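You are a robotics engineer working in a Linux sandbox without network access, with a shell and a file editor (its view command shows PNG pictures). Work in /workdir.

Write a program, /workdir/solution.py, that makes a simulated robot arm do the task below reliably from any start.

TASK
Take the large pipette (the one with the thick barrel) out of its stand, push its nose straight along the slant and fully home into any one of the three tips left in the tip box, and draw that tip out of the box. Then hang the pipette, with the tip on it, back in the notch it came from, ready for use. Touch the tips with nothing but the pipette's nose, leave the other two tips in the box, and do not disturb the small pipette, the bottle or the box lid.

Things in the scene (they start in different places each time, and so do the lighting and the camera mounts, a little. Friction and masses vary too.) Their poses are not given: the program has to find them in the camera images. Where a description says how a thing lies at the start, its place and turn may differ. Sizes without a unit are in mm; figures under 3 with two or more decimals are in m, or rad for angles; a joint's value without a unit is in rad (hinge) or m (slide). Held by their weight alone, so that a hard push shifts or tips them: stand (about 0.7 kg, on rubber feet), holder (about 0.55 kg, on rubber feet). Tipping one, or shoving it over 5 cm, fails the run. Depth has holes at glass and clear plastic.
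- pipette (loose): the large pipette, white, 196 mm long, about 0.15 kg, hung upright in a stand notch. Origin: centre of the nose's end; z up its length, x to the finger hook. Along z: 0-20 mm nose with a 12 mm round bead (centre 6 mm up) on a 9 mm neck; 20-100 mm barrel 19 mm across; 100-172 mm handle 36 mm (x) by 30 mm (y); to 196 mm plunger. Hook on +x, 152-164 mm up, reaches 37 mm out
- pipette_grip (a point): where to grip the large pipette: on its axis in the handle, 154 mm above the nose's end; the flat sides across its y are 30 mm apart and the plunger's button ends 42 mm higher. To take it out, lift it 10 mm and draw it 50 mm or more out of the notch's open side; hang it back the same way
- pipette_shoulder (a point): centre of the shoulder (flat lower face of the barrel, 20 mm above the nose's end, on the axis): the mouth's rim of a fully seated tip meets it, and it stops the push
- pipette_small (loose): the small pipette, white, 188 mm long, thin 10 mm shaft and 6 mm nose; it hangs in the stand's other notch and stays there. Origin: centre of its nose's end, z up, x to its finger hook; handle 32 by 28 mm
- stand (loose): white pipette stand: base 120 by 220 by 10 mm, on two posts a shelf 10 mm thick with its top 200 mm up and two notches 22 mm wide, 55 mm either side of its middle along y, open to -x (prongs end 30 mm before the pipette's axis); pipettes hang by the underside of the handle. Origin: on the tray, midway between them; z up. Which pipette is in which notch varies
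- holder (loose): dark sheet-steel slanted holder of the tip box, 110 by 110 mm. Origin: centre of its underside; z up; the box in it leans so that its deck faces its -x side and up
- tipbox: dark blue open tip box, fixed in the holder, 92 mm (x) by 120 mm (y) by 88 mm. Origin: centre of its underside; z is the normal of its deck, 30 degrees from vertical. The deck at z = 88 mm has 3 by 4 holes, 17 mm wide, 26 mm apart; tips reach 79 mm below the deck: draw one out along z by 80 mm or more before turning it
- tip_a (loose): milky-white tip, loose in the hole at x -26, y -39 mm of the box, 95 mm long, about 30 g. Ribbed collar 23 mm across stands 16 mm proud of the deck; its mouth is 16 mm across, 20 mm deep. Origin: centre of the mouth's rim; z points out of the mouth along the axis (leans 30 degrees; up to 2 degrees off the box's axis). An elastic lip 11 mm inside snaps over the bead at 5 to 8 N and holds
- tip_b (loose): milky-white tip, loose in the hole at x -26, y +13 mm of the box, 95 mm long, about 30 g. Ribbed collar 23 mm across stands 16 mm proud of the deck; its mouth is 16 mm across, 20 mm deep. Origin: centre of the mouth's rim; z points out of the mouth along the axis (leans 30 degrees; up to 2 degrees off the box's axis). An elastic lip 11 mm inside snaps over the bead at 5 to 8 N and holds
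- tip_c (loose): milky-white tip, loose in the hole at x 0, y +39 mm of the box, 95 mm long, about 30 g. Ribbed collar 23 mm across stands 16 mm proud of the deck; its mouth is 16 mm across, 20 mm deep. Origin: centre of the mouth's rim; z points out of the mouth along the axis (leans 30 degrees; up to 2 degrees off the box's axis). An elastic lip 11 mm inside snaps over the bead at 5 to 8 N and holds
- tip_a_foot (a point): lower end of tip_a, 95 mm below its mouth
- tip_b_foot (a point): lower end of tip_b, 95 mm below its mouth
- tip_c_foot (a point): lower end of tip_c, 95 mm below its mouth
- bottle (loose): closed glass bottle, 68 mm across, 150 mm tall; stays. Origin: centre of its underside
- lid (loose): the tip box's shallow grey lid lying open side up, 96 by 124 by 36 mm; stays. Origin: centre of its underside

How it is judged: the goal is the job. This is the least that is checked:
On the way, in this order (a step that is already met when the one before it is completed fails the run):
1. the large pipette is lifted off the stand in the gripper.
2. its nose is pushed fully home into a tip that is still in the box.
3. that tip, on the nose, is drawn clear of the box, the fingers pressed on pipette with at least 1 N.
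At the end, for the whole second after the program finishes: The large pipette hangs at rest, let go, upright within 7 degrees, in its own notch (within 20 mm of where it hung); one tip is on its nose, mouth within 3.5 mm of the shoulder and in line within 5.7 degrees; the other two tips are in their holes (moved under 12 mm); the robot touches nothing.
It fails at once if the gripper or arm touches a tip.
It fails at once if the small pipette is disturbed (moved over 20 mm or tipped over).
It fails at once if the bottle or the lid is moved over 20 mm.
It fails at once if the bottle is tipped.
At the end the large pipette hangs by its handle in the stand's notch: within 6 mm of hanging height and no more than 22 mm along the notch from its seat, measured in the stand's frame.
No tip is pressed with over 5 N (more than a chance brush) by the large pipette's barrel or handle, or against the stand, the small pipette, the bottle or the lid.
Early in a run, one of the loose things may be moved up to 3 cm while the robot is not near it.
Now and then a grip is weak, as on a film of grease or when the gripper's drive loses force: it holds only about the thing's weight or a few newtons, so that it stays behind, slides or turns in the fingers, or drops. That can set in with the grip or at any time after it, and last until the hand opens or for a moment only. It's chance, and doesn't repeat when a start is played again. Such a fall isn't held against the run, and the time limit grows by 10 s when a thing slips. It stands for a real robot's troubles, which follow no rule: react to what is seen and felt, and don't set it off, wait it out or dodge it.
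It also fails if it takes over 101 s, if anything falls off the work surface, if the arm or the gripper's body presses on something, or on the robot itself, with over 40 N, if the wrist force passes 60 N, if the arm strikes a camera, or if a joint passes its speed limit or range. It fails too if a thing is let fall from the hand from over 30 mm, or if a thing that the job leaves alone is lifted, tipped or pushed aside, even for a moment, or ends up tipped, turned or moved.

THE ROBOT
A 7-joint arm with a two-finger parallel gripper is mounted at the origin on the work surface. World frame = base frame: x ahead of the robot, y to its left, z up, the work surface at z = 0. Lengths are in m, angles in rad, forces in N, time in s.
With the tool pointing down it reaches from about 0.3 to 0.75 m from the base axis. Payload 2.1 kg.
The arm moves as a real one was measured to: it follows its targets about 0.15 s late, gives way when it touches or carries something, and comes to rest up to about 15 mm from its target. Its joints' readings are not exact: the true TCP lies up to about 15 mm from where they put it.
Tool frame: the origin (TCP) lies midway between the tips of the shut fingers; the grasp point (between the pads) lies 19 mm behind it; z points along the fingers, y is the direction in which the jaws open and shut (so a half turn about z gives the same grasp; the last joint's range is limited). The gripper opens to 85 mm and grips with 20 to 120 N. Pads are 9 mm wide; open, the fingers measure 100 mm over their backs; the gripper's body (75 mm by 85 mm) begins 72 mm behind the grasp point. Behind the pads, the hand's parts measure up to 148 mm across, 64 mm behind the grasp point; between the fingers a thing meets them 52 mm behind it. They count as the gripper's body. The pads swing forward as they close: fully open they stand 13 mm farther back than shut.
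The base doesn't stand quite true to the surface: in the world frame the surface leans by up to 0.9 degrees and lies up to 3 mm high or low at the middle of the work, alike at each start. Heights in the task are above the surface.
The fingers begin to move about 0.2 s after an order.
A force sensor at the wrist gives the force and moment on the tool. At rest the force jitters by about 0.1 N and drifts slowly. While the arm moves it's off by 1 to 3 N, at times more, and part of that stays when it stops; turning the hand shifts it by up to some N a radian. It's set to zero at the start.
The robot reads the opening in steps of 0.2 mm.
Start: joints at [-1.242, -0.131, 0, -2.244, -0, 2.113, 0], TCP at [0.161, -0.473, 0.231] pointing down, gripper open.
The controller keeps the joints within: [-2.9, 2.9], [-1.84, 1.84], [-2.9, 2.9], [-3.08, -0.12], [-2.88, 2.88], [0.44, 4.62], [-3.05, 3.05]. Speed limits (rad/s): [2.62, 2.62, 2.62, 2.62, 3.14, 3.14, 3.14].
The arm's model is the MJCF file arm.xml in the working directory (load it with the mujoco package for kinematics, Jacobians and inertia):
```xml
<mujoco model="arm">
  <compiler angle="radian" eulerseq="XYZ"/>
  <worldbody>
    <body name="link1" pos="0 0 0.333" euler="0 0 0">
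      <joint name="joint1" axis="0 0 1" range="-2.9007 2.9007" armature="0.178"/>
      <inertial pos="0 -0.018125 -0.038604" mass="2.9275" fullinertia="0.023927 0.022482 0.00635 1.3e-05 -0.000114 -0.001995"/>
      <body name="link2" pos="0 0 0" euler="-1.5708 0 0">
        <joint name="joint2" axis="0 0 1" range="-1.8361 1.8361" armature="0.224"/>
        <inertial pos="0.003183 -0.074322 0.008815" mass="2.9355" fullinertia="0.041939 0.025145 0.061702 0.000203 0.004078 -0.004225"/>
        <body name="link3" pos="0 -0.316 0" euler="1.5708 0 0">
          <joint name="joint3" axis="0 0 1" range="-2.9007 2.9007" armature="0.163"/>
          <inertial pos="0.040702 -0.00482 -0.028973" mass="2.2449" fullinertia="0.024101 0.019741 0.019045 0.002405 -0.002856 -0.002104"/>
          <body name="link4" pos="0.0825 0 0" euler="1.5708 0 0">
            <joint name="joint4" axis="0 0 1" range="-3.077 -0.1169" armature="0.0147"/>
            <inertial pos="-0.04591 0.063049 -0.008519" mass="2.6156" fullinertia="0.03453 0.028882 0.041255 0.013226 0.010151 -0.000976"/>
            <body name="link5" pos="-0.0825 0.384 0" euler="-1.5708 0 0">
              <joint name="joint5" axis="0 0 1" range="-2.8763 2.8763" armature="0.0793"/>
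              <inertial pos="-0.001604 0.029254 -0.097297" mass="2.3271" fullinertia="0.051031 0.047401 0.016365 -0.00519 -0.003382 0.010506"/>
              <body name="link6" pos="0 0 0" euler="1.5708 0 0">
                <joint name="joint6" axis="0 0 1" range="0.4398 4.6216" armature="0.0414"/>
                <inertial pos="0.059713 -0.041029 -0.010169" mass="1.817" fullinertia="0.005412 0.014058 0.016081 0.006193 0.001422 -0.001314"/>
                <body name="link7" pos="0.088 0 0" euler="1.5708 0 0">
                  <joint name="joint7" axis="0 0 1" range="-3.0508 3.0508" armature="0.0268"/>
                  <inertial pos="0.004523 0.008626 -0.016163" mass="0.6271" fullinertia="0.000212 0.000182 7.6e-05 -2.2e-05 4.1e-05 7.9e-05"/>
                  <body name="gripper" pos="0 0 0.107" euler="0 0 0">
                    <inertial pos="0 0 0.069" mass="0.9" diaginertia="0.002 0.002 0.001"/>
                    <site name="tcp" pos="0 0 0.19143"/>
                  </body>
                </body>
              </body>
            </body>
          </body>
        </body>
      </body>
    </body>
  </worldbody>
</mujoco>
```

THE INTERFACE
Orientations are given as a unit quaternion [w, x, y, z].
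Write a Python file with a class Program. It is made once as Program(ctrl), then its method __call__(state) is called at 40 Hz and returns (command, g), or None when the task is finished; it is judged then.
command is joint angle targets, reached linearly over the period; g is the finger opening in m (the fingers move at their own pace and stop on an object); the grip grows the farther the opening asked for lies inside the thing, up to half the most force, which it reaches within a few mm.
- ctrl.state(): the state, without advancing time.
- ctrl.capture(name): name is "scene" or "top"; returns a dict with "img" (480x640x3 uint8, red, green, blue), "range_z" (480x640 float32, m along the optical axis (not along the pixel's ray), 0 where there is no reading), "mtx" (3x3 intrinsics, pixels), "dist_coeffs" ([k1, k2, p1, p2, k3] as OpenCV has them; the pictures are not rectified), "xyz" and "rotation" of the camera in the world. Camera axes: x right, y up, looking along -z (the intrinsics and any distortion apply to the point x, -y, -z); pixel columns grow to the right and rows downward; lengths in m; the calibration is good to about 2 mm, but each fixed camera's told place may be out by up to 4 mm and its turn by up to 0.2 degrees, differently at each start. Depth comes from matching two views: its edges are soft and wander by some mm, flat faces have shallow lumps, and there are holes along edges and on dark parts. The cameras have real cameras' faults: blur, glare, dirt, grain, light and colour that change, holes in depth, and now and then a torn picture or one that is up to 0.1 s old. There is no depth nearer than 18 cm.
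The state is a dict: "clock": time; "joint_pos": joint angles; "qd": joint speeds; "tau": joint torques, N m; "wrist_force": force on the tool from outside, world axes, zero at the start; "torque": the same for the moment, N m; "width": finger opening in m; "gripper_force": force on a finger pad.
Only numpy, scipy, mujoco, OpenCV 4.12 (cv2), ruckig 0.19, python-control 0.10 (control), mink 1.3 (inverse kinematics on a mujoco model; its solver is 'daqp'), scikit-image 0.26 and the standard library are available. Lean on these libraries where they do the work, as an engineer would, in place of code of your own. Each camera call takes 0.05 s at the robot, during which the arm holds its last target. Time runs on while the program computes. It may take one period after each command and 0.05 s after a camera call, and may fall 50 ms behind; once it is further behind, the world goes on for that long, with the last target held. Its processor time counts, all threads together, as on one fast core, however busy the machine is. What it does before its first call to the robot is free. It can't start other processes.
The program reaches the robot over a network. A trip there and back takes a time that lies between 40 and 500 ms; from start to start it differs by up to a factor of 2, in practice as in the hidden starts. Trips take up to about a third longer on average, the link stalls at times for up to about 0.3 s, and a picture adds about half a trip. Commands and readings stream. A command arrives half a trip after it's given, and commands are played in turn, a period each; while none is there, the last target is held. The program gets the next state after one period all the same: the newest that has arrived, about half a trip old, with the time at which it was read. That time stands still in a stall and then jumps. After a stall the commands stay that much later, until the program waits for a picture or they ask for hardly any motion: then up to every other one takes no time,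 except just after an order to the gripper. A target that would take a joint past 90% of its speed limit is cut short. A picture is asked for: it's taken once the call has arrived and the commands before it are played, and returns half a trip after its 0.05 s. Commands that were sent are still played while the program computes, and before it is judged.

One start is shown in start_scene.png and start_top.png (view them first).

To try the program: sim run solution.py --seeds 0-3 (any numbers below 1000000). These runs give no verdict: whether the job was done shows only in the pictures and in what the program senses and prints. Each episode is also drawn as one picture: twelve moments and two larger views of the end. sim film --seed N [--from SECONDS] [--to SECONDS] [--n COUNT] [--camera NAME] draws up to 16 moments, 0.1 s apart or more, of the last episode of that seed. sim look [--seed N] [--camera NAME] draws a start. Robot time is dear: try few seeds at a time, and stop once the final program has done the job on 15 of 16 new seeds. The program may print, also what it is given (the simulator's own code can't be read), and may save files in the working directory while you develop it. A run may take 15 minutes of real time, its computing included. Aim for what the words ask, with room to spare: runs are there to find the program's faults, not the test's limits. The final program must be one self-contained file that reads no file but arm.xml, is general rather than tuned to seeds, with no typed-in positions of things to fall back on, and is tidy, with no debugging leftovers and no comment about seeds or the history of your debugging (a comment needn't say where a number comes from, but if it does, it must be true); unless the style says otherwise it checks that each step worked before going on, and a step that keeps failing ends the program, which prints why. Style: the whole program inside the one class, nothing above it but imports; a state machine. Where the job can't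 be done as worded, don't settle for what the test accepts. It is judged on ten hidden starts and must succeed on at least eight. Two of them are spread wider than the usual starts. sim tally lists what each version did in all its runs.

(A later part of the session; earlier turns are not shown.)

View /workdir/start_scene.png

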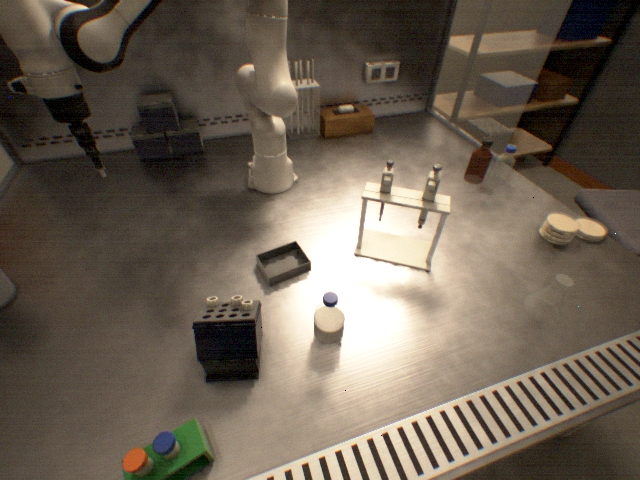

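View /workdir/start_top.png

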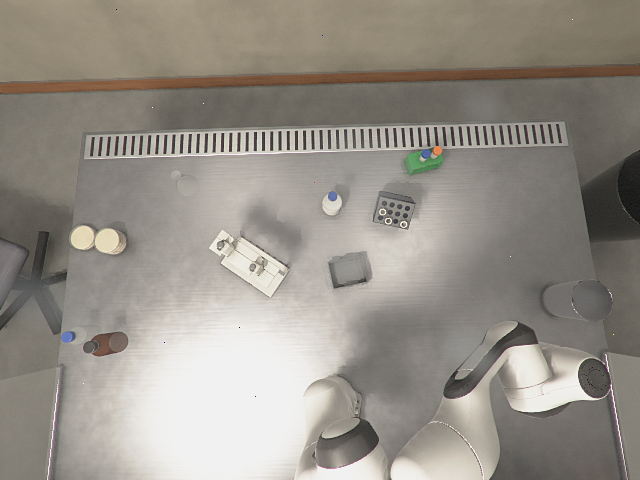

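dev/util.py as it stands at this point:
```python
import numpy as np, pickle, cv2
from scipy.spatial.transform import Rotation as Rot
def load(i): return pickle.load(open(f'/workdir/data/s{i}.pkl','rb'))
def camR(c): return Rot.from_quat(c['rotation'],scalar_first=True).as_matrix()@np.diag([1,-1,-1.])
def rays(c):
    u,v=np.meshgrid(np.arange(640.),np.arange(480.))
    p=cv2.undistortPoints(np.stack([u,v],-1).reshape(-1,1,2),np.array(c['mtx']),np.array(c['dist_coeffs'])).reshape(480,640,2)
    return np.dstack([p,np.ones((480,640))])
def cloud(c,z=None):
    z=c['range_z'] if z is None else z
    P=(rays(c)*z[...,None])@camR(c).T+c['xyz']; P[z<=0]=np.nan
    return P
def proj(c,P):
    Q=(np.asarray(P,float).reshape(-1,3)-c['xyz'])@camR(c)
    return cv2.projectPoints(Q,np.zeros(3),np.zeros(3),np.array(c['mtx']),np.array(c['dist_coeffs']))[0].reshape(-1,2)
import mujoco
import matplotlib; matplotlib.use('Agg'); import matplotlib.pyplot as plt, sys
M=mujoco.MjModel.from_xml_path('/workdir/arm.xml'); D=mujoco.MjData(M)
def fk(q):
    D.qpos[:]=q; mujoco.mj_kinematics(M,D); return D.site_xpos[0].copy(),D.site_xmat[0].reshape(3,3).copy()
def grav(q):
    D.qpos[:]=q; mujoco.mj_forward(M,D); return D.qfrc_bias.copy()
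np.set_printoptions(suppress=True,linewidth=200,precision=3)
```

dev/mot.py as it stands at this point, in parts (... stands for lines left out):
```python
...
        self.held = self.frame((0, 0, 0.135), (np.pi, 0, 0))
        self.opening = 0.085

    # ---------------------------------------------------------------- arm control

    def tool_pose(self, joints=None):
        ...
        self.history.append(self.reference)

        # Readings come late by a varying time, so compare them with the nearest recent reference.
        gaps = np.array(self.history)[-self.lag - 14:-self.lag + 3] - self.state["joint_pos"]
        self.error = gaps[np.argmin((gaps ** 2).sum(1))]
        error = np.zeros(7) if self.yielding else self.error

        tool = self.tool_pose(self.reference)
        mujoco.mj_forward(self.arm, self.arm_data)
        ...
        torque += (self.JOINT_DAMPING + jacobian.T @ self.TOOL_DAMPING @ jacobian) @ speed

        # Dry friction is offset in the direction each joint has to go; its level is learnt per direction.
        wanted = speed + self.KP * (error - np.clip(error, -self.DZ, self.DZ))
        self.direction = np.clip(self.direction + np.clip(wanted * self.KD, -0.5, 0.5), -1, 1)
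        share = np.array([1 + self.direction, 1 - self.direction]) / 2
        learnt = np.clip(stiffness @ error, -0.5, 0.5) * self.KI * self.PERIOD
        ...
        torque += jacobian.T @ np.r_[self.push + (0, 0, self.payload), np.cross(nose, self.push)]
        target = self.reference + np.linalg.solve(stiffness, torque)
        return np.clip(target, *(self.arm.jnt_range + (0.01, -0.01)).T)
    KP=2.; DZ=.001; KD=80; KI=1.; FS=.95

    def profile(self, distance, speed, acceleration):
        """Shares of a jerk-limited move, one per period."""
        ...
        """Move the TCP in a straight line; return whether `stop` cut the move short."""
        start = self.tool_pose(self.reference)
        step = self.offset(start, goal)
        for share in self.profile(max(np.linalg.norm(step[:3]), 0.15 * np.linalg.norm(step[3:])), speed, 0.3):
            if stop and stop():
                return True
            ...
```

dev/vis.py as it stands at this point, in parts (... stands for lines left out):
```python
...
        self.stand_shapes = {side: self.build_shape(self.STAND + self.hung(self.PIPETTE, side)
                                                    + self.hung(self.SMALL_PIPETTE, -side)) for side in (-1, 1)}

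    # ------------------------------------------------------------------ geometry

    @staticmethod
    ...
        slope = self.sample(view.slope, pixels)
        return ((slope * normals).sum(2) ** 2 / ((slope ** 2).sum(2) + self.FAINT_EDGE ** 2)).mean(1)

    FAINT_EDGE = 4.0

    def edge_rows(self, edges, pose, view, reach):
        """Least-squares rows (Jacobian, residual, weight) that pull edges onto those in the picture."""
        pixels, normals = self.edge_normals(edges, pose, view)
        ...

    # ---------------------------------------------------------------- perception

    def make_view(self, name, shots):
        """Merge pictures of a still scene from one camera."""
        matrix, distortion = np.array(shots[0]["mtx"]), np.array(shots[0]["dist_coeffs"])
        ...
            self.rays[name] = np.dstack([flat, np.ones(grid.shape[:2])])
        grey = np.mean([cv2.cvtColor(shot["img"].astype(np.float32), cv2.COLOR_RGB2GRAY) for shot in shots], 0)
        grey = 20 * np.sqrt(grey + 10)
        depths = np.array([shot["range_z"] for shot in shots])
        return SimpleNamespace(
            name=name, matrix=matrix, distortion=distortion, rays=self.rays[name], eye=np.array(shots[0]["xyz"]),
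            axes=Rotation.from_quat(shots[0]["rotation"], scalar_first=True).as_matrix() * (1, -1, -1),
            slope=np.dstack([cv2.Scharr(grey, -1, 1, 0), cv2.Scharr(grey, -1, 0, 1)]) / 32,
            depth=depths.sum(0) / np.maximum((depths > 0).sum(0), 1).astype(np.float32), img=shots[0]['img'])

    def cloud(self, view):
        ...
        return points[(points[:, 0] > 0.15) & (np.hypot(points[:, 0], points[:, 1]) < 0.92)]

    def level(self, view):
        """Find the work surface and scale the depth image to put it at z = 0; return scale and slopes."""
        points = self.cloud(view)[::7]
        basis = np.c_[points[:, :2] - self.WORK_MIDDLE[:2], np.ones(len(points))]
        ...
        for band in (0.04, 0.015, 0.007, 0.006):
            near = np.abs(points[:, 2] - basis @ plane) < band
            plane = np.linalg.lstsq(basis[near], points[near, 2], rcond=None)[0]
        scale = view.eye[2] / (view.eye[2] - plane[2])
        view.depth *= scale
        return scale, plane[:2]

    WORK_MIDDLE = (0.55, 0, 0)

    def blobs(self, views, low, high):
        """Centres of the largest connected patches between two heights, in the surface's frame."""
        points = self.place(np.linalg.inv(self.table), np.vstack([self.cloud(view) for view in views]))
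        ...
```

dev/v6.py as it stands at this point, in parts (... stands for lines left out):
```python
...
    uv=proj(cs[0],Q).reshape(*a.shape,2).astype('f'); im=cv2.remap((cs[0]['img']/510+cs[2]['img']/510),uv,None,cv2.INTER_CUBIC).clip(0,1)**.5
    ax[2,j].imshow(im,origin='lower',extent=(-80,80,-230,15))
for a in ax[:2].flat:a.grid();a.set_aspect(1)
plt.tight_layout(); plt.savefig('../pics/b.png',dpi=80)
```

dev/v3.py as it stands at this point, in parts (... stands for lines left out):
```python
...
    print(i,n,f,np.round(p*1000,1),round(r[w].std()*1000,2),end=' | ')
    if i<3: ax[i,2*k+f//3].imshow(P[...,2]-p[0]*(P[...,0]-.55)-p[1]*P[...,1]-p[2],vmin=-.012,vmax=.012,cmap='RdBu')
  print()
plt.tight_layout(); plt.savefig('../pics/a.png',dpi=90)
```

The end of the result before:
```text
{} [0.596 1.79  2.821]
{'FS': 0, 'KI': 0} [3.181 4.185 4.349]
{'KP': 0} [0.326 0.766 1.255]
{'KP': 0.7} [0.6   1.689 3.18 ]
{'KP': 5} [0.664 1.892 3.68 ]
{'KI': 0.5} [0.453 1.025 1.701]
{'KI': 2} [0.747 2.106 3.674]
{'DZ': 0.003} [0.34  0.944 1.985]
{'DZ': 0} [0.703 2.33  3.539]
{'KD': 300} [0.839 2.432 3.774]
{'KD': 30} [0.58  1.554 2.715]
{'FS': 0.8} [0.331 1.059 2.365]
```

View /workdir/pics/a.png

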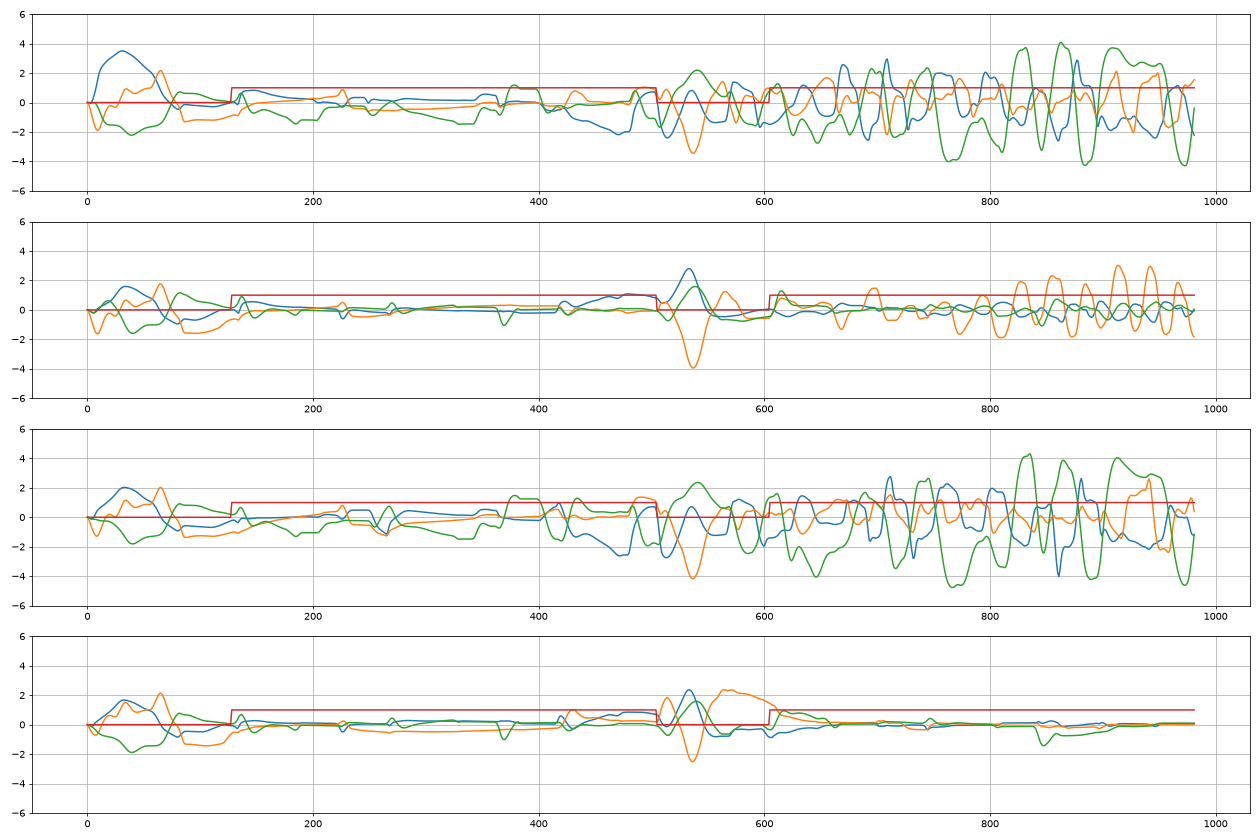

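```bash
cd /workdir/dev; cat > head.txt <<'E'
from collections import Counter, deque
from itertools import product
from types import SimpleNamespace

import cv2
import mink
import mujoco
import numpy as np
import ruckig
from scipy import ndimage
from scipy.spatial.transform import Rotation


class Program:
    """Fit a tip to the large pipette and hang the pipette back in its notch.

    A state machine: each state is a generator that yields once per control period and
    returns the next state's name. Things are found by fitting shape models to picture
    edges and depth. The hand and the held pipette are measured in the same pictures as
    their targets, so that the arm's and the cameras' errors cancel.
    """

    class Failure(Exception):
        """The job cannot go on."""

    # Shapes in mm, each in its own frame: ("box", x0, x1, y0, y1, z0, z1),
    # ("rod", x, y, radius, z0, z1) and ("ball", x, y, z, radius).
    # The handles are drawn slightly small because their corners are rounded.
    HELD_PIPETTE = [("ball", 0, 0, 6, 6), ("rod", 0, 0, 4.5, 9, 20), ("rod", 0, 0, 9.5, 20, 100),
                    ("box", -16, 16, -14, 14, 100, 171)]
    PIPETTE = HELD_PIPETTE + [("box", 16, 35, -7.5, 7.5, 151, 163),
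                              ("rod", 0, 0, 4, 171, 188), ("rod", 0, 0, 10, 188, 196)]
    SMALL_PIPETTE = [("rod", 0, 0, 3, 0, 20), ("rod", 0, 0, 5, 20, 100),
                     ("box", -14, 14, -13, 13, 100, 163), ("box", 14, 33, -7.5, 7.5, 143, 155),
                     ("rod", 0, 0, 4, 163, 180), ("rod", 0, 0, 8.5, 180, 188)]
    SEATED_TIP = [("rod", 0, 0, 11.5, 4, 20), ("rod", 0, 0, 7.5, -20, 4), ("rod", 0, 0, 5.5, -48, -20),
                  ("rod", 0, 0, 3, -75, -48)]
    STAND = [("box", -60, 60, -110, 110, 0, 10), ("box", 12, 38, -109, 109, 190, 200),
             ("box", -30, 12, -109, -66, 190, 200), ("box", -30, 12, -44, 44, 190, 200),
             ("box", -30, 12, 66, 109, 190, 200), ("rod", 30, -100, 7.5, 10, 190), ("rod", 30, 100, 7.5, 10, 190)]
    # The tip box's frame is at the middle of its deck.
    TIP_HOLES = [(-26, -39), (-26, 13), (0, 39)]
    BOX = ([("box", -46, 46, -60, 60, -88, 0)]
           + [("rod", x, y, 8.5, -1, 0.1) for x in (-26, 0, 26) for y in (-39, -13, 13, 39)]
           + [("rod", x, y, 11.5, 0, 16) for x, y in TIP_HOLES]
           + [("rod", x, y, 8, 15, 16.1) for x, y in TIP_HOLES])
    OPEN_HAND = [("box", -4.5, 4.5, 42.5, 49, -51, -13), ("box", -4.5, 4.5, -49, -42.5, -51, -13),
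                 ("box", -7.5, 7.5, 45, 55, -74, -35), ("box", -7.5, 7.5, -55, -45, -74, -35),
                 ("box", -12, 12, 59, 73, -131, -72), ("box", -12, 12, -73, -59, -131, -72),
                 ("box", -15, 15, -36, 36, -140, -90), ("rod", 0, 0, 37.5, -198, -140),
                 ("rod", 0, 0, 44, -230, -198)]

    DECK_HEIGHT = 0.116
    DECK_SLANT = np.radians(30)
    NOSE_LENGTH = 0.020
    HANDLE_WIDTH = 0.030
    PIPETTE_WEIGHT = 1.5
    FULL_OPENING = 0.085
    TRAVEL_HEIGHT = 0.54        # of the TCP, so that a fitted tip passes over the small pipette
    WORK_MIDDLE = (0.55, 0, 0)  # the middle of the arm's reach, where the surface is taken as z = 0
    FAINT_EDGE = 4.0            # grey levels per pixel

    PERIOD = 0.025
    # The arm acts as a joint spring and damper in parallel with a Cartesian pair at the TCP.
    JOINT_STIFFNESS = np.diag([40.0, 30, 50, 25, 35, 25, 10])
    JOINT_DAMPING = np.diag([4.0, 6, 5, 5, 3, 2, 1])
    TOOL_STIFFNESS = np.diag([750.0, 750, 750, 15, 15, 15])
    TOOL_DAMPING = np.diag([37.0, 37, 37, 2, 2, 2])
    JOINT_FRICTION = np.array([0.95, 1.2, 0.9, 0.7, 0.85, 0.84, 0.35])
    JOINT_BIAS = np.array([-0.15, -0.6, -0.15, 0.55, 0.08, 0.2, 0.0])

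    MOST_TRIES = 4

    def __init__(self, ctrl):
        self.box_shape = self.build_shape(self.BOX)
        self.hand_shape = self.build_shape(self.OPEN_HAND)
        self.pipette_shape = self.build_shape(self.PIPETTE)
        self.held_shapes = {False: self.build_shape(self.HELD_PIPETTE),
                            True: self.build_shape(self.HELD_PIPETTE + self.SEATED_TIP)}
        self.stand_shapes = {side: self.build_shape(self.STAND + self.hung(self.PIPETTE, side)
                                                    + self.hung(self.SMALL_PIPETTE, -side)) for side in (-1, 1)}
        self.box_mount = self.frame((0, 0, self.DECK_HEIGHT), (0, -self.DECK_SLANT, 0))
        self.ideal_grip = self.frame((0, 0, 0.135), (np.pi, 0, 0))  # its own inverse
        self.rays, self.depth_scales = {}, {}
        self.table = self.stand = self.side = self.box = self.hanging = None

        self.arm = mujoco.MjModel.from_xml_path("arm.xml")
        self.arm_data = mujoco.MjData(self.arm)
        self.solver = mink.Configuration(self.arm)
        self.tool_task = mink.FrameTask("tcp", "site", position_cost=1.0, orientation_cost=0.3)
        self.elbow_task = mink.PostureTask(self.arm, cost=[0, 0, 0.003, 0, 0, 0, 0])
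        self.elbow_task.set_target(np.zeros(7))
        self.limits = [mink.ConfigurationLimit(self.arm, min_distance_from_limits=0.08)]

        self.ctrl = ctrl
        self.state = ctrl.state()
        self.reference = np.array(self.state["joint_pos"], float)
        self.history = deque([self.reference] * 24, maxlen=24)
        self.forces = deque([np.zeros(3)], maxlen=8)
        self.direction = np.zeros(7)     # which way each joint's friction is offset, -1 to 1
        self.trim = np.zeros((2, 7))     # learnt torque for each direction
        self.yielding = False            # in contact, errors are not worked against
        self.push = np.zeros(3)          # force to exert at the nose
        self.payload = 0.0
        self.opening = self.FULL_OPENING
        self.held = self.held_at_stand = self.ideal_grip  # the pipette as seen, in the modelled TCP's frame
        self.tip_on = False
        self.machine = self.run()

    def __call__(self, state):
        self.state = state
        self.forces.append(np.array(state["wrist_force"]))
        try:
            next(self.machine)
        except StopIteration:
            return None
        return self.command(), self.opening

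    # ------------------------------------------------------------- state machine

    def run(self):
        states = {"survey": self.survey, "reach": self.reach, "grasp": self.grasp, "unhook": self.unhook,
                  "carry": self.carry, "aim": self.aim, "insert": self.insert, "draw": self.draw,
                  "bring_back": self.bring_back, "hang": self.hang, "release": self.release}
        tries, name = Counter(), "survey"
        try:
            while name != "done":
                tries[name] += 1
                if tries[name] > self.MOST_TRIES:
                    raise self.Failure(f"step '{name}' was tried {self.MOST_TRIES} times")
                self.report(name)
                name = yield from states[name]()
            self.report("done")
        except self.Failure as failure:
            self.report(f"stopped: {failure}")

    def report(self, text):
        print(f"{self.state['clock']:5.1f} s  {text}")

    def survey(self):
        """Find the surface, the stand, the large pipette's notch and the tip box."""
        yield
        self.depth_scales = {}
        views = [self.look("scene", 2), self.look("top", 1)]
        slope = np.mean([self.level(view) for view in views], 0)
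        self.table = self.frame(self.WORK_MIDDLE, (slope[1], -slope[0], 0))
        stand = self.search(self.stand_shapes[1], views, self.blobs(views, 0.19, 0.30), np.eye(4))
        box = self.search(self.box_shape, views, self.blobs(views, 0.09, 0.15), self.box_mount)
        fits = {side: self.track(shape, stand, views, np.eye(4)) for side, shape in self.stand_shapes.items()}
        self.side = max(fits, key=lambda side: self.match(self.stand_shapes[side], fits[side], views)[0])
        self.stand = fits[self.side]
        self.box = self.track(self.box_shape, box, views, self.box_mount)
        return "reach"

    def seat(self, out=0.0, up=0.0):
        """The large pipette's pose in its notch, or drawn out of it and raised."""
        return self.stand @ self.frame((-out, 0.055 * self.side, 0.100 + up))

    def reach(self):
        hover = self.seat(up=0.085) @ self.ideal_grip
        above = self.solve(self.frame((0, 0, 0.05)) @ hover, self.reference)
        yield from self.swing(np.r_[self.reference[0], above[1:]], above)
        yield from self.glide(hover, 0.1)
        return "grasp"

    def grasp(self):
        yield from self.wait(0.3)
        view = self.look("scene", 3)
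        self.stand = self.track(self.stand_shapes[self.side], self.stand, [view], np.eye(4), 0.036)
        tool = self.tool_pose()
        hand = self.find_hand(view)
        self.hanging = self.refine(self.pipette_shape, self.seat(), [view], self.seat(),
                                   (0.002, 0.0005, 0.0003, 0.003, 0.003, 0.03))
        goal = self.seat() @ self.ideal_grip @ np.linalg.inv(hand) @ tool
        yield from self.glide(goal @ self.frame((0, 0, -0.07)), 0.08)
        self.opening = 0.05
        yield from self.glide(goal, 0.06)
        yield from self.wait(0.5)
        zero = self.force(8)
        self.yielding = True
        for self.opening in np.linspace(0.04, 0.02, 16):
            yield
        self.opening = 0.0
        yield from self.wait(0.7)
        self.report(f"grip {self.state['width']} {self.state['gripper_force']} {(self.force(8) - zero) @ self.stand[:3, :3]}")
        self.held = self.held_at_stand = np.linalg.inv(self.tool_pose()) @ self.seat()
        return "unhook"

    def find_hand(self, view):
        tool = self.tool_pose()
        poses = self.shifts(tool, (0.024, 0.024, 0.02), 0.004)
        scores = self.depth_scores(self.hand_shape, tool, view, poses) + self.edge_scores(self.hand_shape, tool, view, poses)
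        best = poses[scores.argmax()]
        return self.refine(self.hand_shape, best, [view], best, (0.005, 0.005, 0.005, 0.01, 0.01, 0.01))

    def force(self, count=3):
        return np.mean(list(self.forces)[-count:], 0)

    def bring(self, pipette, speed, stop=None):
        return (yield from self.glide(pipette @ np.linalg.inv(self.held), speed, stop))

    def unhook(self):
        self.payload = self.PIPETTE_WEIGHT
        yield from self.bring(self.seat(up=0.012), 0.03)
        yield from self.wait(0.4)
        self.look("scene", 1)
        yield from self.bring(self.seat(out=0.06, up=0.012), 0.05)
        self.yielding = False
        yield from self.bring(self.seat(out=0.06, up=0.08), 0.15)
        yield from self.wait(0.3)
        self.find_held([self.look("scene", 2)])
        self.look("top", 1)
        return "carry"

    def find_held(self, views, reach=0.02):
        shape = self.held_shapes[self.tip_on]
        guess = self.tool_pose() @ self.held
        poses = self.shifts(guess, (reach,) * 3, reach / 7)
        scores = self.depth_scores(shape, guess, views[0], poses) / 2
        scores += sum(self.edge_scores(shape, guess, view, poses) for view in views)
        best = poses[scores.argmax()]
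        return self.refine(shape, best, views, best, (0.005, 0.005, 0.005, 0.02, 0.02, 0.02))

    def mouth(self, out=0.0):
        """The pipette's pose with the end of its nose on the tip's axis, `out` before the mouth."""
        x, y = np.array(self.TIP_HOLES[0]) / 1000
        return self.box @ self.frame((x, y, 0.016 + out), (0, 0, self.roll))

    def raised(self, tool):
        return self.frame((0, 0, max(0, self.TRAVEL_HEIGHT - 0.07 * (not self.tip_on) - tool[2, 3]))) @ tool

    def carry(self):
        yield from self.glide(self.raised(self.tool_pose(self.reference)), 0.3)
        self.held, self.roll = self.ideal_grip, 0.0
        joints = self.solve(self.mouth(0.07) @ self.held, self.reference)
        x, y, _ = self.place(np.linalg.inv(self.mouth()), self.top_eye)
        wrist = (joints[6] - np.arctan2(-y, -x) + np.pi) % (2 * np.pi) - np.pi
        self.roll = joints[6] - np.clip(wrist, -2.6, 2.6)
        joints[6] -= self.roll
        yield from self.swing(self.solve(self.raised(self.mouth(0.07) @ self.held), joints))
        yield from self.bring(self.mouth(0.07), 0.25)
        return "aim"

    def aim(self):
        yield from self.wait(0.3)
        views = [self.look("scene", 2), self.look("top", 2)]
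        self.box = self.track(self.box_shape, self.box, views, self.box_mount, 0.036)
        self.held = np.linalg.inv(self.tool_pose()) @ self.find_held(views)
        yield from self.bring(self.mouth(0.04), 0.06)
        yield from self.wait(0.3)
        views = [self.look("scene", 2), self.look("top", 2)]
        self.box = self.track(self.box_shape, self.box, views, self.box_mount, 0.003, 0)
        self.held = np.linalg.inv(self.tool_pose()) @ self.find_held(views, 0.005)
        yield from self.bring(self.mouth(0.03), 0.04)
        yield from self.bring(self.mouth(0.01), 0.04)
        yield from self.wait(0.3)
        views = [self.look("scene", 2), self.look("top", 2)]
        self.track(self.box_shape, self.box, views, self.box_mount, 0.003, 0)
        self.find_held(views, 0.003)
        return "insert"

    def insert(self):
        yield from self.wait(0.3)
        zero, axis = self.force(8), self.box[:3, 2]
        self.yielding = True
        load = lambda: (self.force() - zero) @ axis
        depth = lambda: -self.offset(self.mouth(), self.tool_pose() @ self.held)[2]
        if (yield from self.bring(self.mouth(-0.012), 0.012, lambda: load() > 3)):
            yield from self.bring(self.mouth(0.07), 0.05)
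            self.yielding = False
            return "aim"
        yield from self.bring(self.mouth(-0.035), 0.005, lambda: load() > 10)
        self.report(f"depth {depth()}")
        return "draw"

    def draw(self):
        yield from self.bring(self.mouth(0.085), 0.05)
        self.yielding = False
        self.tip_on = True
        yield from self.wait(0.2)
        self.find_held([self.look("scene", 2)], 0.005)
        self.look("top", 1)
        return "bring_back"

    def bring_back(self):
        yield from self.glide(self.raised(self.tool_pose(self.reference)), 0.3)
        self.held = self.held_at_stand
        above = self.raised(self.seat(out=0.06) @ np.linalg.inv(self.held))
        yield from self.swing(self.solve(above, np.r_[self.reference[:6], 0]))
        yield from self.bring(self.seat(out=0.06, up=0.08), 0.25)
        yield from self.wait(0.3)
        self.find_held([self.look("scene", 2)])
        return "hang"

    def hang(self):
        yield from self.bring(self.seat(out=0.06, up=0.02), 0.1)
        yield from self.bring(self.seat(out=0.045, up=0.02), 0.04)
        yield from self.wait(0.5)
        zero = self.force(8)
        self.yielding = True
        if (yield from self.bring(self.seat(up=0.012), 0.03, lambda: np.linalg.norm(self.force() - zero) > 2.5)):
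            raise self.Failure("blocked")
        yield from self.bring(self.seat(up=-0.006), 0.015, lambda: (self.force() - zero)[2] > 2)
        return "release"

    def release(self):
        self.payload = 0.0
        yield from self.wait(0.2)
        self.opening = 0.055
        yield from self.wait(0.7)
        yield from self.bring(self.seat(up=0.1), 0.1)
        yield from self.wait(0.2)
        self.look("scene", 2)
        return "done"

E
python - <<'E'
import re
v=open('vis.py').read(); m=open('mot.py').read()
m=m[m.index("    # ---------------------------------------------------------------- arm control"):]
m=m.replace("[-self.lag - 14:-self.lag + 3]","[:-4]").replace('''        self.error = gaps[np.argmin((gaps ** 2).sum(1))]
        error = np.zeros(7) if self.yielding else self.error
''','''        error = np.zeros(7) if self.yielding else gaps[np.argmin((gaps ** 2).sum(1))]
''').replace("        wanted = speed + self.KP * (error - np.clip(error, -self.DZ, self.DZ))\n","").replace("wanted * self.KD","100 * speed").replace(" * self.KI","").replace("self.FS * ","").replace("    KP=2.; DZ=.001; KD=80; KI=1.; FS=.95\n","")
a=m.index("    def swing"); b=m.index("    def glide")
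m=m[:a]+'''    def swing(self, *waypoints):
        """Move in joint space along the Bezier curve that the waypoints span."""
        corners = np.array([self.reference, *waypoints])
        legs = np.abs(np.diff(corners, axis=0)) * (1, 1, 1, 1, 1, 1, 0.6)
        for share in self.profile(len(legs) * legs.max(), 1.2 * len(legs) ** 0.5, 2.0 * len(legs) ** 0.5):
            points = corners
            while len(points) > 1:
                points = points[:-1] + share * np.diff(points, axis=0)
            self.reference = points[0]
            yield

'''+m[b:].replace("speed, 0.3)","speed, 0.2 + 2 * speed)")
v=v[v.index("    # ------------------------------------------------------------------ geometry"):]
v=v.replace("    FAINT_EDGE = 4.0\n\n","").replace("    WORK_MIDDLE = (0.55, 0, 0)\n\n","").replace(", img=shots[0]['img']","")
v=v.replace('''    def make_view(''','''    def look(self, name, count):
        shots = [self.ctrl.capture(name) for _ in range(count)]
        self.state = self.ctrl.state()
        if name == "top":
            self.top_eye = np.array(shots[0]["xyz"])
        return self.make_view(name, shots)

    def make_view(''').replace('''for shot in shots])
        return Simple''','''for shot in shots]) * self.depth_scales.get(name, 1.0)
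        return Simple''').replace('''        scale = view.eye[2] / (view.eye[2] - plane[2])
        view.depth *= scale
        return scale, plane[:2]''','''        self.depth_scales[view.name] = float(view.eye[2] / (view.eye[2] - plane[2]))
        view.depth *= self.depth_scales[view.name]
        return plane[:2]''').replace("; return scale and slopes","; return its slopes")
open('../solution.py','w').write(open('head.txt').read()+m+"\n"+v)
E
cat > wrap.txt <<'E'


import pickle, time
Base = Program
class Program(Base):
    def __init__(s, ctrl):
        s.L=dict(log=[],looks=[],fits=[],notes=[]); s.nm=''; s.dep=0
        super().__init__(ctrl)
    def make_view(s,name,shots):
        v=super().make_view(name,shots); v.id=len(s.L['looks'])
        s.L['looks'].append(dict(name=name,shots=shots,st=s.state,nm=s.cur(),vars={k:getattr(s,k,None) for k in('held','held_at_stand','stand','box','side','table','tip_on','roll','depth_scales')})); return v
    def cur(s):
        import sys
        f=sys._getframe()
        while f and f.f_back and f.f_back.f_code.co_name!='run': f=f.f_back
        return f.f_code.co_name
    def refine(s,shape,pose,views,*a,**k):
        X=super().refine(shape,pose,views,*a,**k)
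        key=[(n,None) for n,v in vars(s).items() if v is shape]+[(n,j) for n,v in vars(s).items() if n.endswith('shapes') for j in v if v[j] is shape]
        s.L['fits'].append(dict(key=key[0],X=X,views=[(v.id,v.eye.copy()) for v in views],tool=s.tool_pose(),held=s.held,t=s.state['clock'])); return X
    def report(s,t):
        s.L['notes'].append((s.state['clock'],t)); super().report(t)
    def __call__(s,st):
        try: r=super().__call__(st)
        except Exception:
            import traceback; print(traceback.format_exc()); r=None
        if st['clock']>109: r=None
        if r is None:
            s.L['eye']=s.L['looks'][0]['shots'][0]['xyz']
            n='/workdir/data/run_%d.pkl'%(time.time()*1e6); pickle.dump(s.L,open(n,'wb')); print('LOG',n)
        else:
            g=s.machine.gi_yieldfrom
            s.L['log'].append(dict(st=st,ref=s.reference,cmd=r[0],g=r[1],held=s.held,box=s.box,stand=s.stand,side=s.side,trim=s.trim,y=s.yielding,nm=g.__name__ if g else ''))
        return r
E
cat > go.sh <<'E'
#!/bin/bash
cd /workdir; cat solution.py dev/wrap.txt $2 > dev/logged.py
sim run dev/logged.py --seeds $1 > data/out.txt 2>&1
awk '/^seed [0-9]+:/{s=$2; sub(":","",s)} /LOG/{system("mv "$2" data/r"s".pkl"); next} {print}' data/out.txt
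E
chmod +x go.sh
cat > rv.py <<'E'
from util import *
import os; sys.path.insert(0,'..'); from solution import Program
from types import SimpleNamespace as NS
V=Program(NS(state=lambda:dict(joint_pos=np.zeros(7),clock=0)))
def run(i): return pickle.load(open(f'../data/r{i}.pkl','rb'))
def view(L,i,eye=None):
    k=L['looks'][i]; V.__dict__.update(k['vars']); V.state=k['st']; v=V.make_view(k['name'],k['shots']); v.img=np.mean([s['img'] for s in k['shots']],0)/255
    if eye is not None: v.eye=eye
    return v
def draw(ax,shape,pose,v,pad=12,col='r'):
    e=V.outline(shape,pose,v); uv,_=V.project(v,V.place(pose,e[:,:3])); ax.imshow(v.img**.8,interpolation='bicubic'); ax.plot(*uv.T,col+'.',ms=1.5)
    c=(uv.min(0)+uv.max(0))/2; h=np.ptp(uv,axis=0).max()/2+pad
    ax.set_xlim(c[0]-h,c[0]+h); ax.set_ylim(c[1]+h,c[1]-h); ax.axis('off')
def shp(k): return getattr(V,k[0]) if k[1] is None else getattr(V,k[0])[k[1]]
def fits(L):
    F=L['fits']; F=[f for f,g in zip(F,F[1:]+[None]) if (g is None or (g['key'],g['t'])!=(f['key'],f['t'])) and f['t']>3]
    n=sum(len(f['views']) for f in F); fig,ax=plt.subplots((n+5)//6,6,figsize=(24,4*((n+5)//6))); a=iter(ax.flat)
    for f in F:
        vs=[view(L,*x) for x in f['views']]; sh=shp(f['key'])
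        o=V.offset(f['tool'],f['X']) if 'hand' in f['key'][0] else V.offset(f['tool']@V.ideal_grip,f['X']) if 'held' in f['key'][0] else V.offset(V.box if 'box' in f['key'][0] else V.stand if 'stand' in f['key'][0] else V.seat(),f['X'])
        print(round(f['t'],1),f['key'],(o*1000).round(1),[np.round(V.match(sh,f['X'],[v]),2) for v in vs],(V.offset(f['tool']@f['held'],f['X'])*1000).round(1) if 'held' in f['key'][0] else '')
        for v in vs: x=next(a); draw(x,sh,f['X'],v); x.set_title('%.1f'%f['t'])
    plt.tight_layout(pad=.1); plt.savefig('../pics/b.png',dpi=80)
def traces(L):
    G=[g for g in L['log'] if g['box'] is not None]; t=np.array([g['st']['clock'] for g in G]); fig,ax=plt.subplots(5,1,figsize=(20,16))
    P=[V.tool_pose(g['st']['joint_pos'])@g['held'] for g in G]; Rf=[V.tool_pose(g['ref'])@g['held'] for g in G]
    O=[g['box']@V.frame((-.026,-.039,.016)) if g['nm'] in('aim','insert','press','draw') else g['stand']@V.frame((0,.055*g['side'],.1)) for g in G]
    p=np.array([V.offset(o,x)[:3] for o,x in zip(O,P)])*1000; r=np.array([V.offset(o,x)[:3] for o,x in zip(O,Rf)])*1000
    f=np.array([g['st']['wrist_force']@o[:3,:3] for o,g in zip(O,G)])
    ax[0].plot(t,p); ax[0].set_prop_cycle(None); ax[0].plot(t,r,'--',lw=.7); ax[0].set_ylim(-32,25); ax[1].plot(t,f)
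    ax[2].plot(t,[(g['st']['width']*1000,g['st']['gripper_force']) for g in G]); ax[3].plot(t,[g['trim'][0] for g in G]); ax[3].set_prop_cycle(None); ax[3].plot(t,[g['trim'][1] for g in G],'--')
    k=np.array([g['nm'] in('insert','press') for g in G]); k|=np.roll(k,30)
    if k.any(): ax[4].plot(-p[k,2],f[k]-f[k][:8].mean(0),'.-'); ax[4].set_prop_cycle(None); ax[4].plot(-p[k,2],p[k,:2],'--')
    for a in ax:a.grid()
    plt.tight_layout(); plt.savefig('../pics/a.png',dpi=85)
if __name__=='__main__':
    L=run(sys.argv[1]); fits(L); traces(L)
E
./go.sh 4; python rv.py 4
```

View /workdir/pics/a.png

View /workdir/pics/b.png

```text
seed 4: ran (54.08 s, 2.82 s of it while the program computed)
  peaks (forces smoothed over 0.04 s; joint_speed as a share of its limit): {'wrist_N': 11.05, 'joint_speed': 0.58}
  printed:
      0.0 s  survey
      0.9 s  reach
      5.6 s  grasp
     11.3 s  grip 0.029119999999999997 57.77183733705897 [-0.97721505  0.9827611   2.72057311]
     11.3 s  unhook
     16.7 s  carry
     20.8 s  aim
     28.6 s  insert
     34.3 s  depth 0.01835525138332944
     34.3 s  draw
     38.4 s  bring_back
     44.0 s  hang
     49.4 s  release
     52.6 s  done
seed 4 drawn, picture: /workdir/pics/film_14_4.png
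1 run
7.1 ('stand_shapes', -1) [ 0.1 -0.1  0.  -1.  -0.7  2.5] [array([0.71, 0.8 ])] 
7.1 ('hand_shape', None) [ -9.  -13.6  -3.5  24.2 -17.    0.3] [array([0.58, 0.49])] 
7.1 ('pipette_shape', None) [ -0.9  -0.1   0.1  -0.2  -0.9 -19.3] [array([0.62, 0.66])] 
16.2 ('held_shapes', False) [-9.  13.1  6.8 36.4 31.1 -5.2] [array([0.69, 0.61])] [ 1.3 -2.2  2.4 16.1  8.2 -4.5]
22.3 ('box_shape', None) [-0.1 -0.1  0.2  1.3 -0.3  2.7] [array([0.66, 0.89]), array([0.76, 0.59])] 
22.3 ('held_shapes', False) [-0.2 -6.1  7.5 -5.7 -7.  -1.9] [array([0.64, 0.7 ]), array([0.61, 0.44])] [-0.2 -6.1  7.5 -5.7 -7.  -1.9]
25.3 ('box_shape', None) [ 0.   0.1  0.  -2.   0.2 -3.9] [array([0.66, 0.88]), array([0.76, 0.61])] 
25.3 ('held_shapes', False) [ 0.5 -5.9  7.8 -4.4 -2.4 -3.1] [array([0.69, 0.76]), array([0.64, 0.4 ])] [ 0.7  0.2  0.3  1.3  4.6 -1.2]
28.6 ('box_shape', None) [ 0.   0.1 -0.3  0.2 -0.   0.2] [array([0.66, 0.89]), array([0.76, 0.69])] 
28.6 ('held_shapes', False) [ 0.9 -5.6  7.5 -3.3  1.6 -6.6] [array([0.7 , 0.76]), array([0.56, 0.33])] [ 0.4  0.3 -0.2  1.1  4.1 -3.5]
37.9 ('held_shapes', True) [ -0.9  -6.6   7.3 -21.1 -11.  -19.1] [array([0.67, 0.76])] [ -1.4  -0.7  -0.4 -16.7  -8.6 -16. ]
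44.0 ('held_shapes', True) [-10.4  14.    7.2  43.3  35.7  -6.6] [array([0.58, 0.61])] [-0.2 -1.3  2.8 23.  12.7 -5.9]
```

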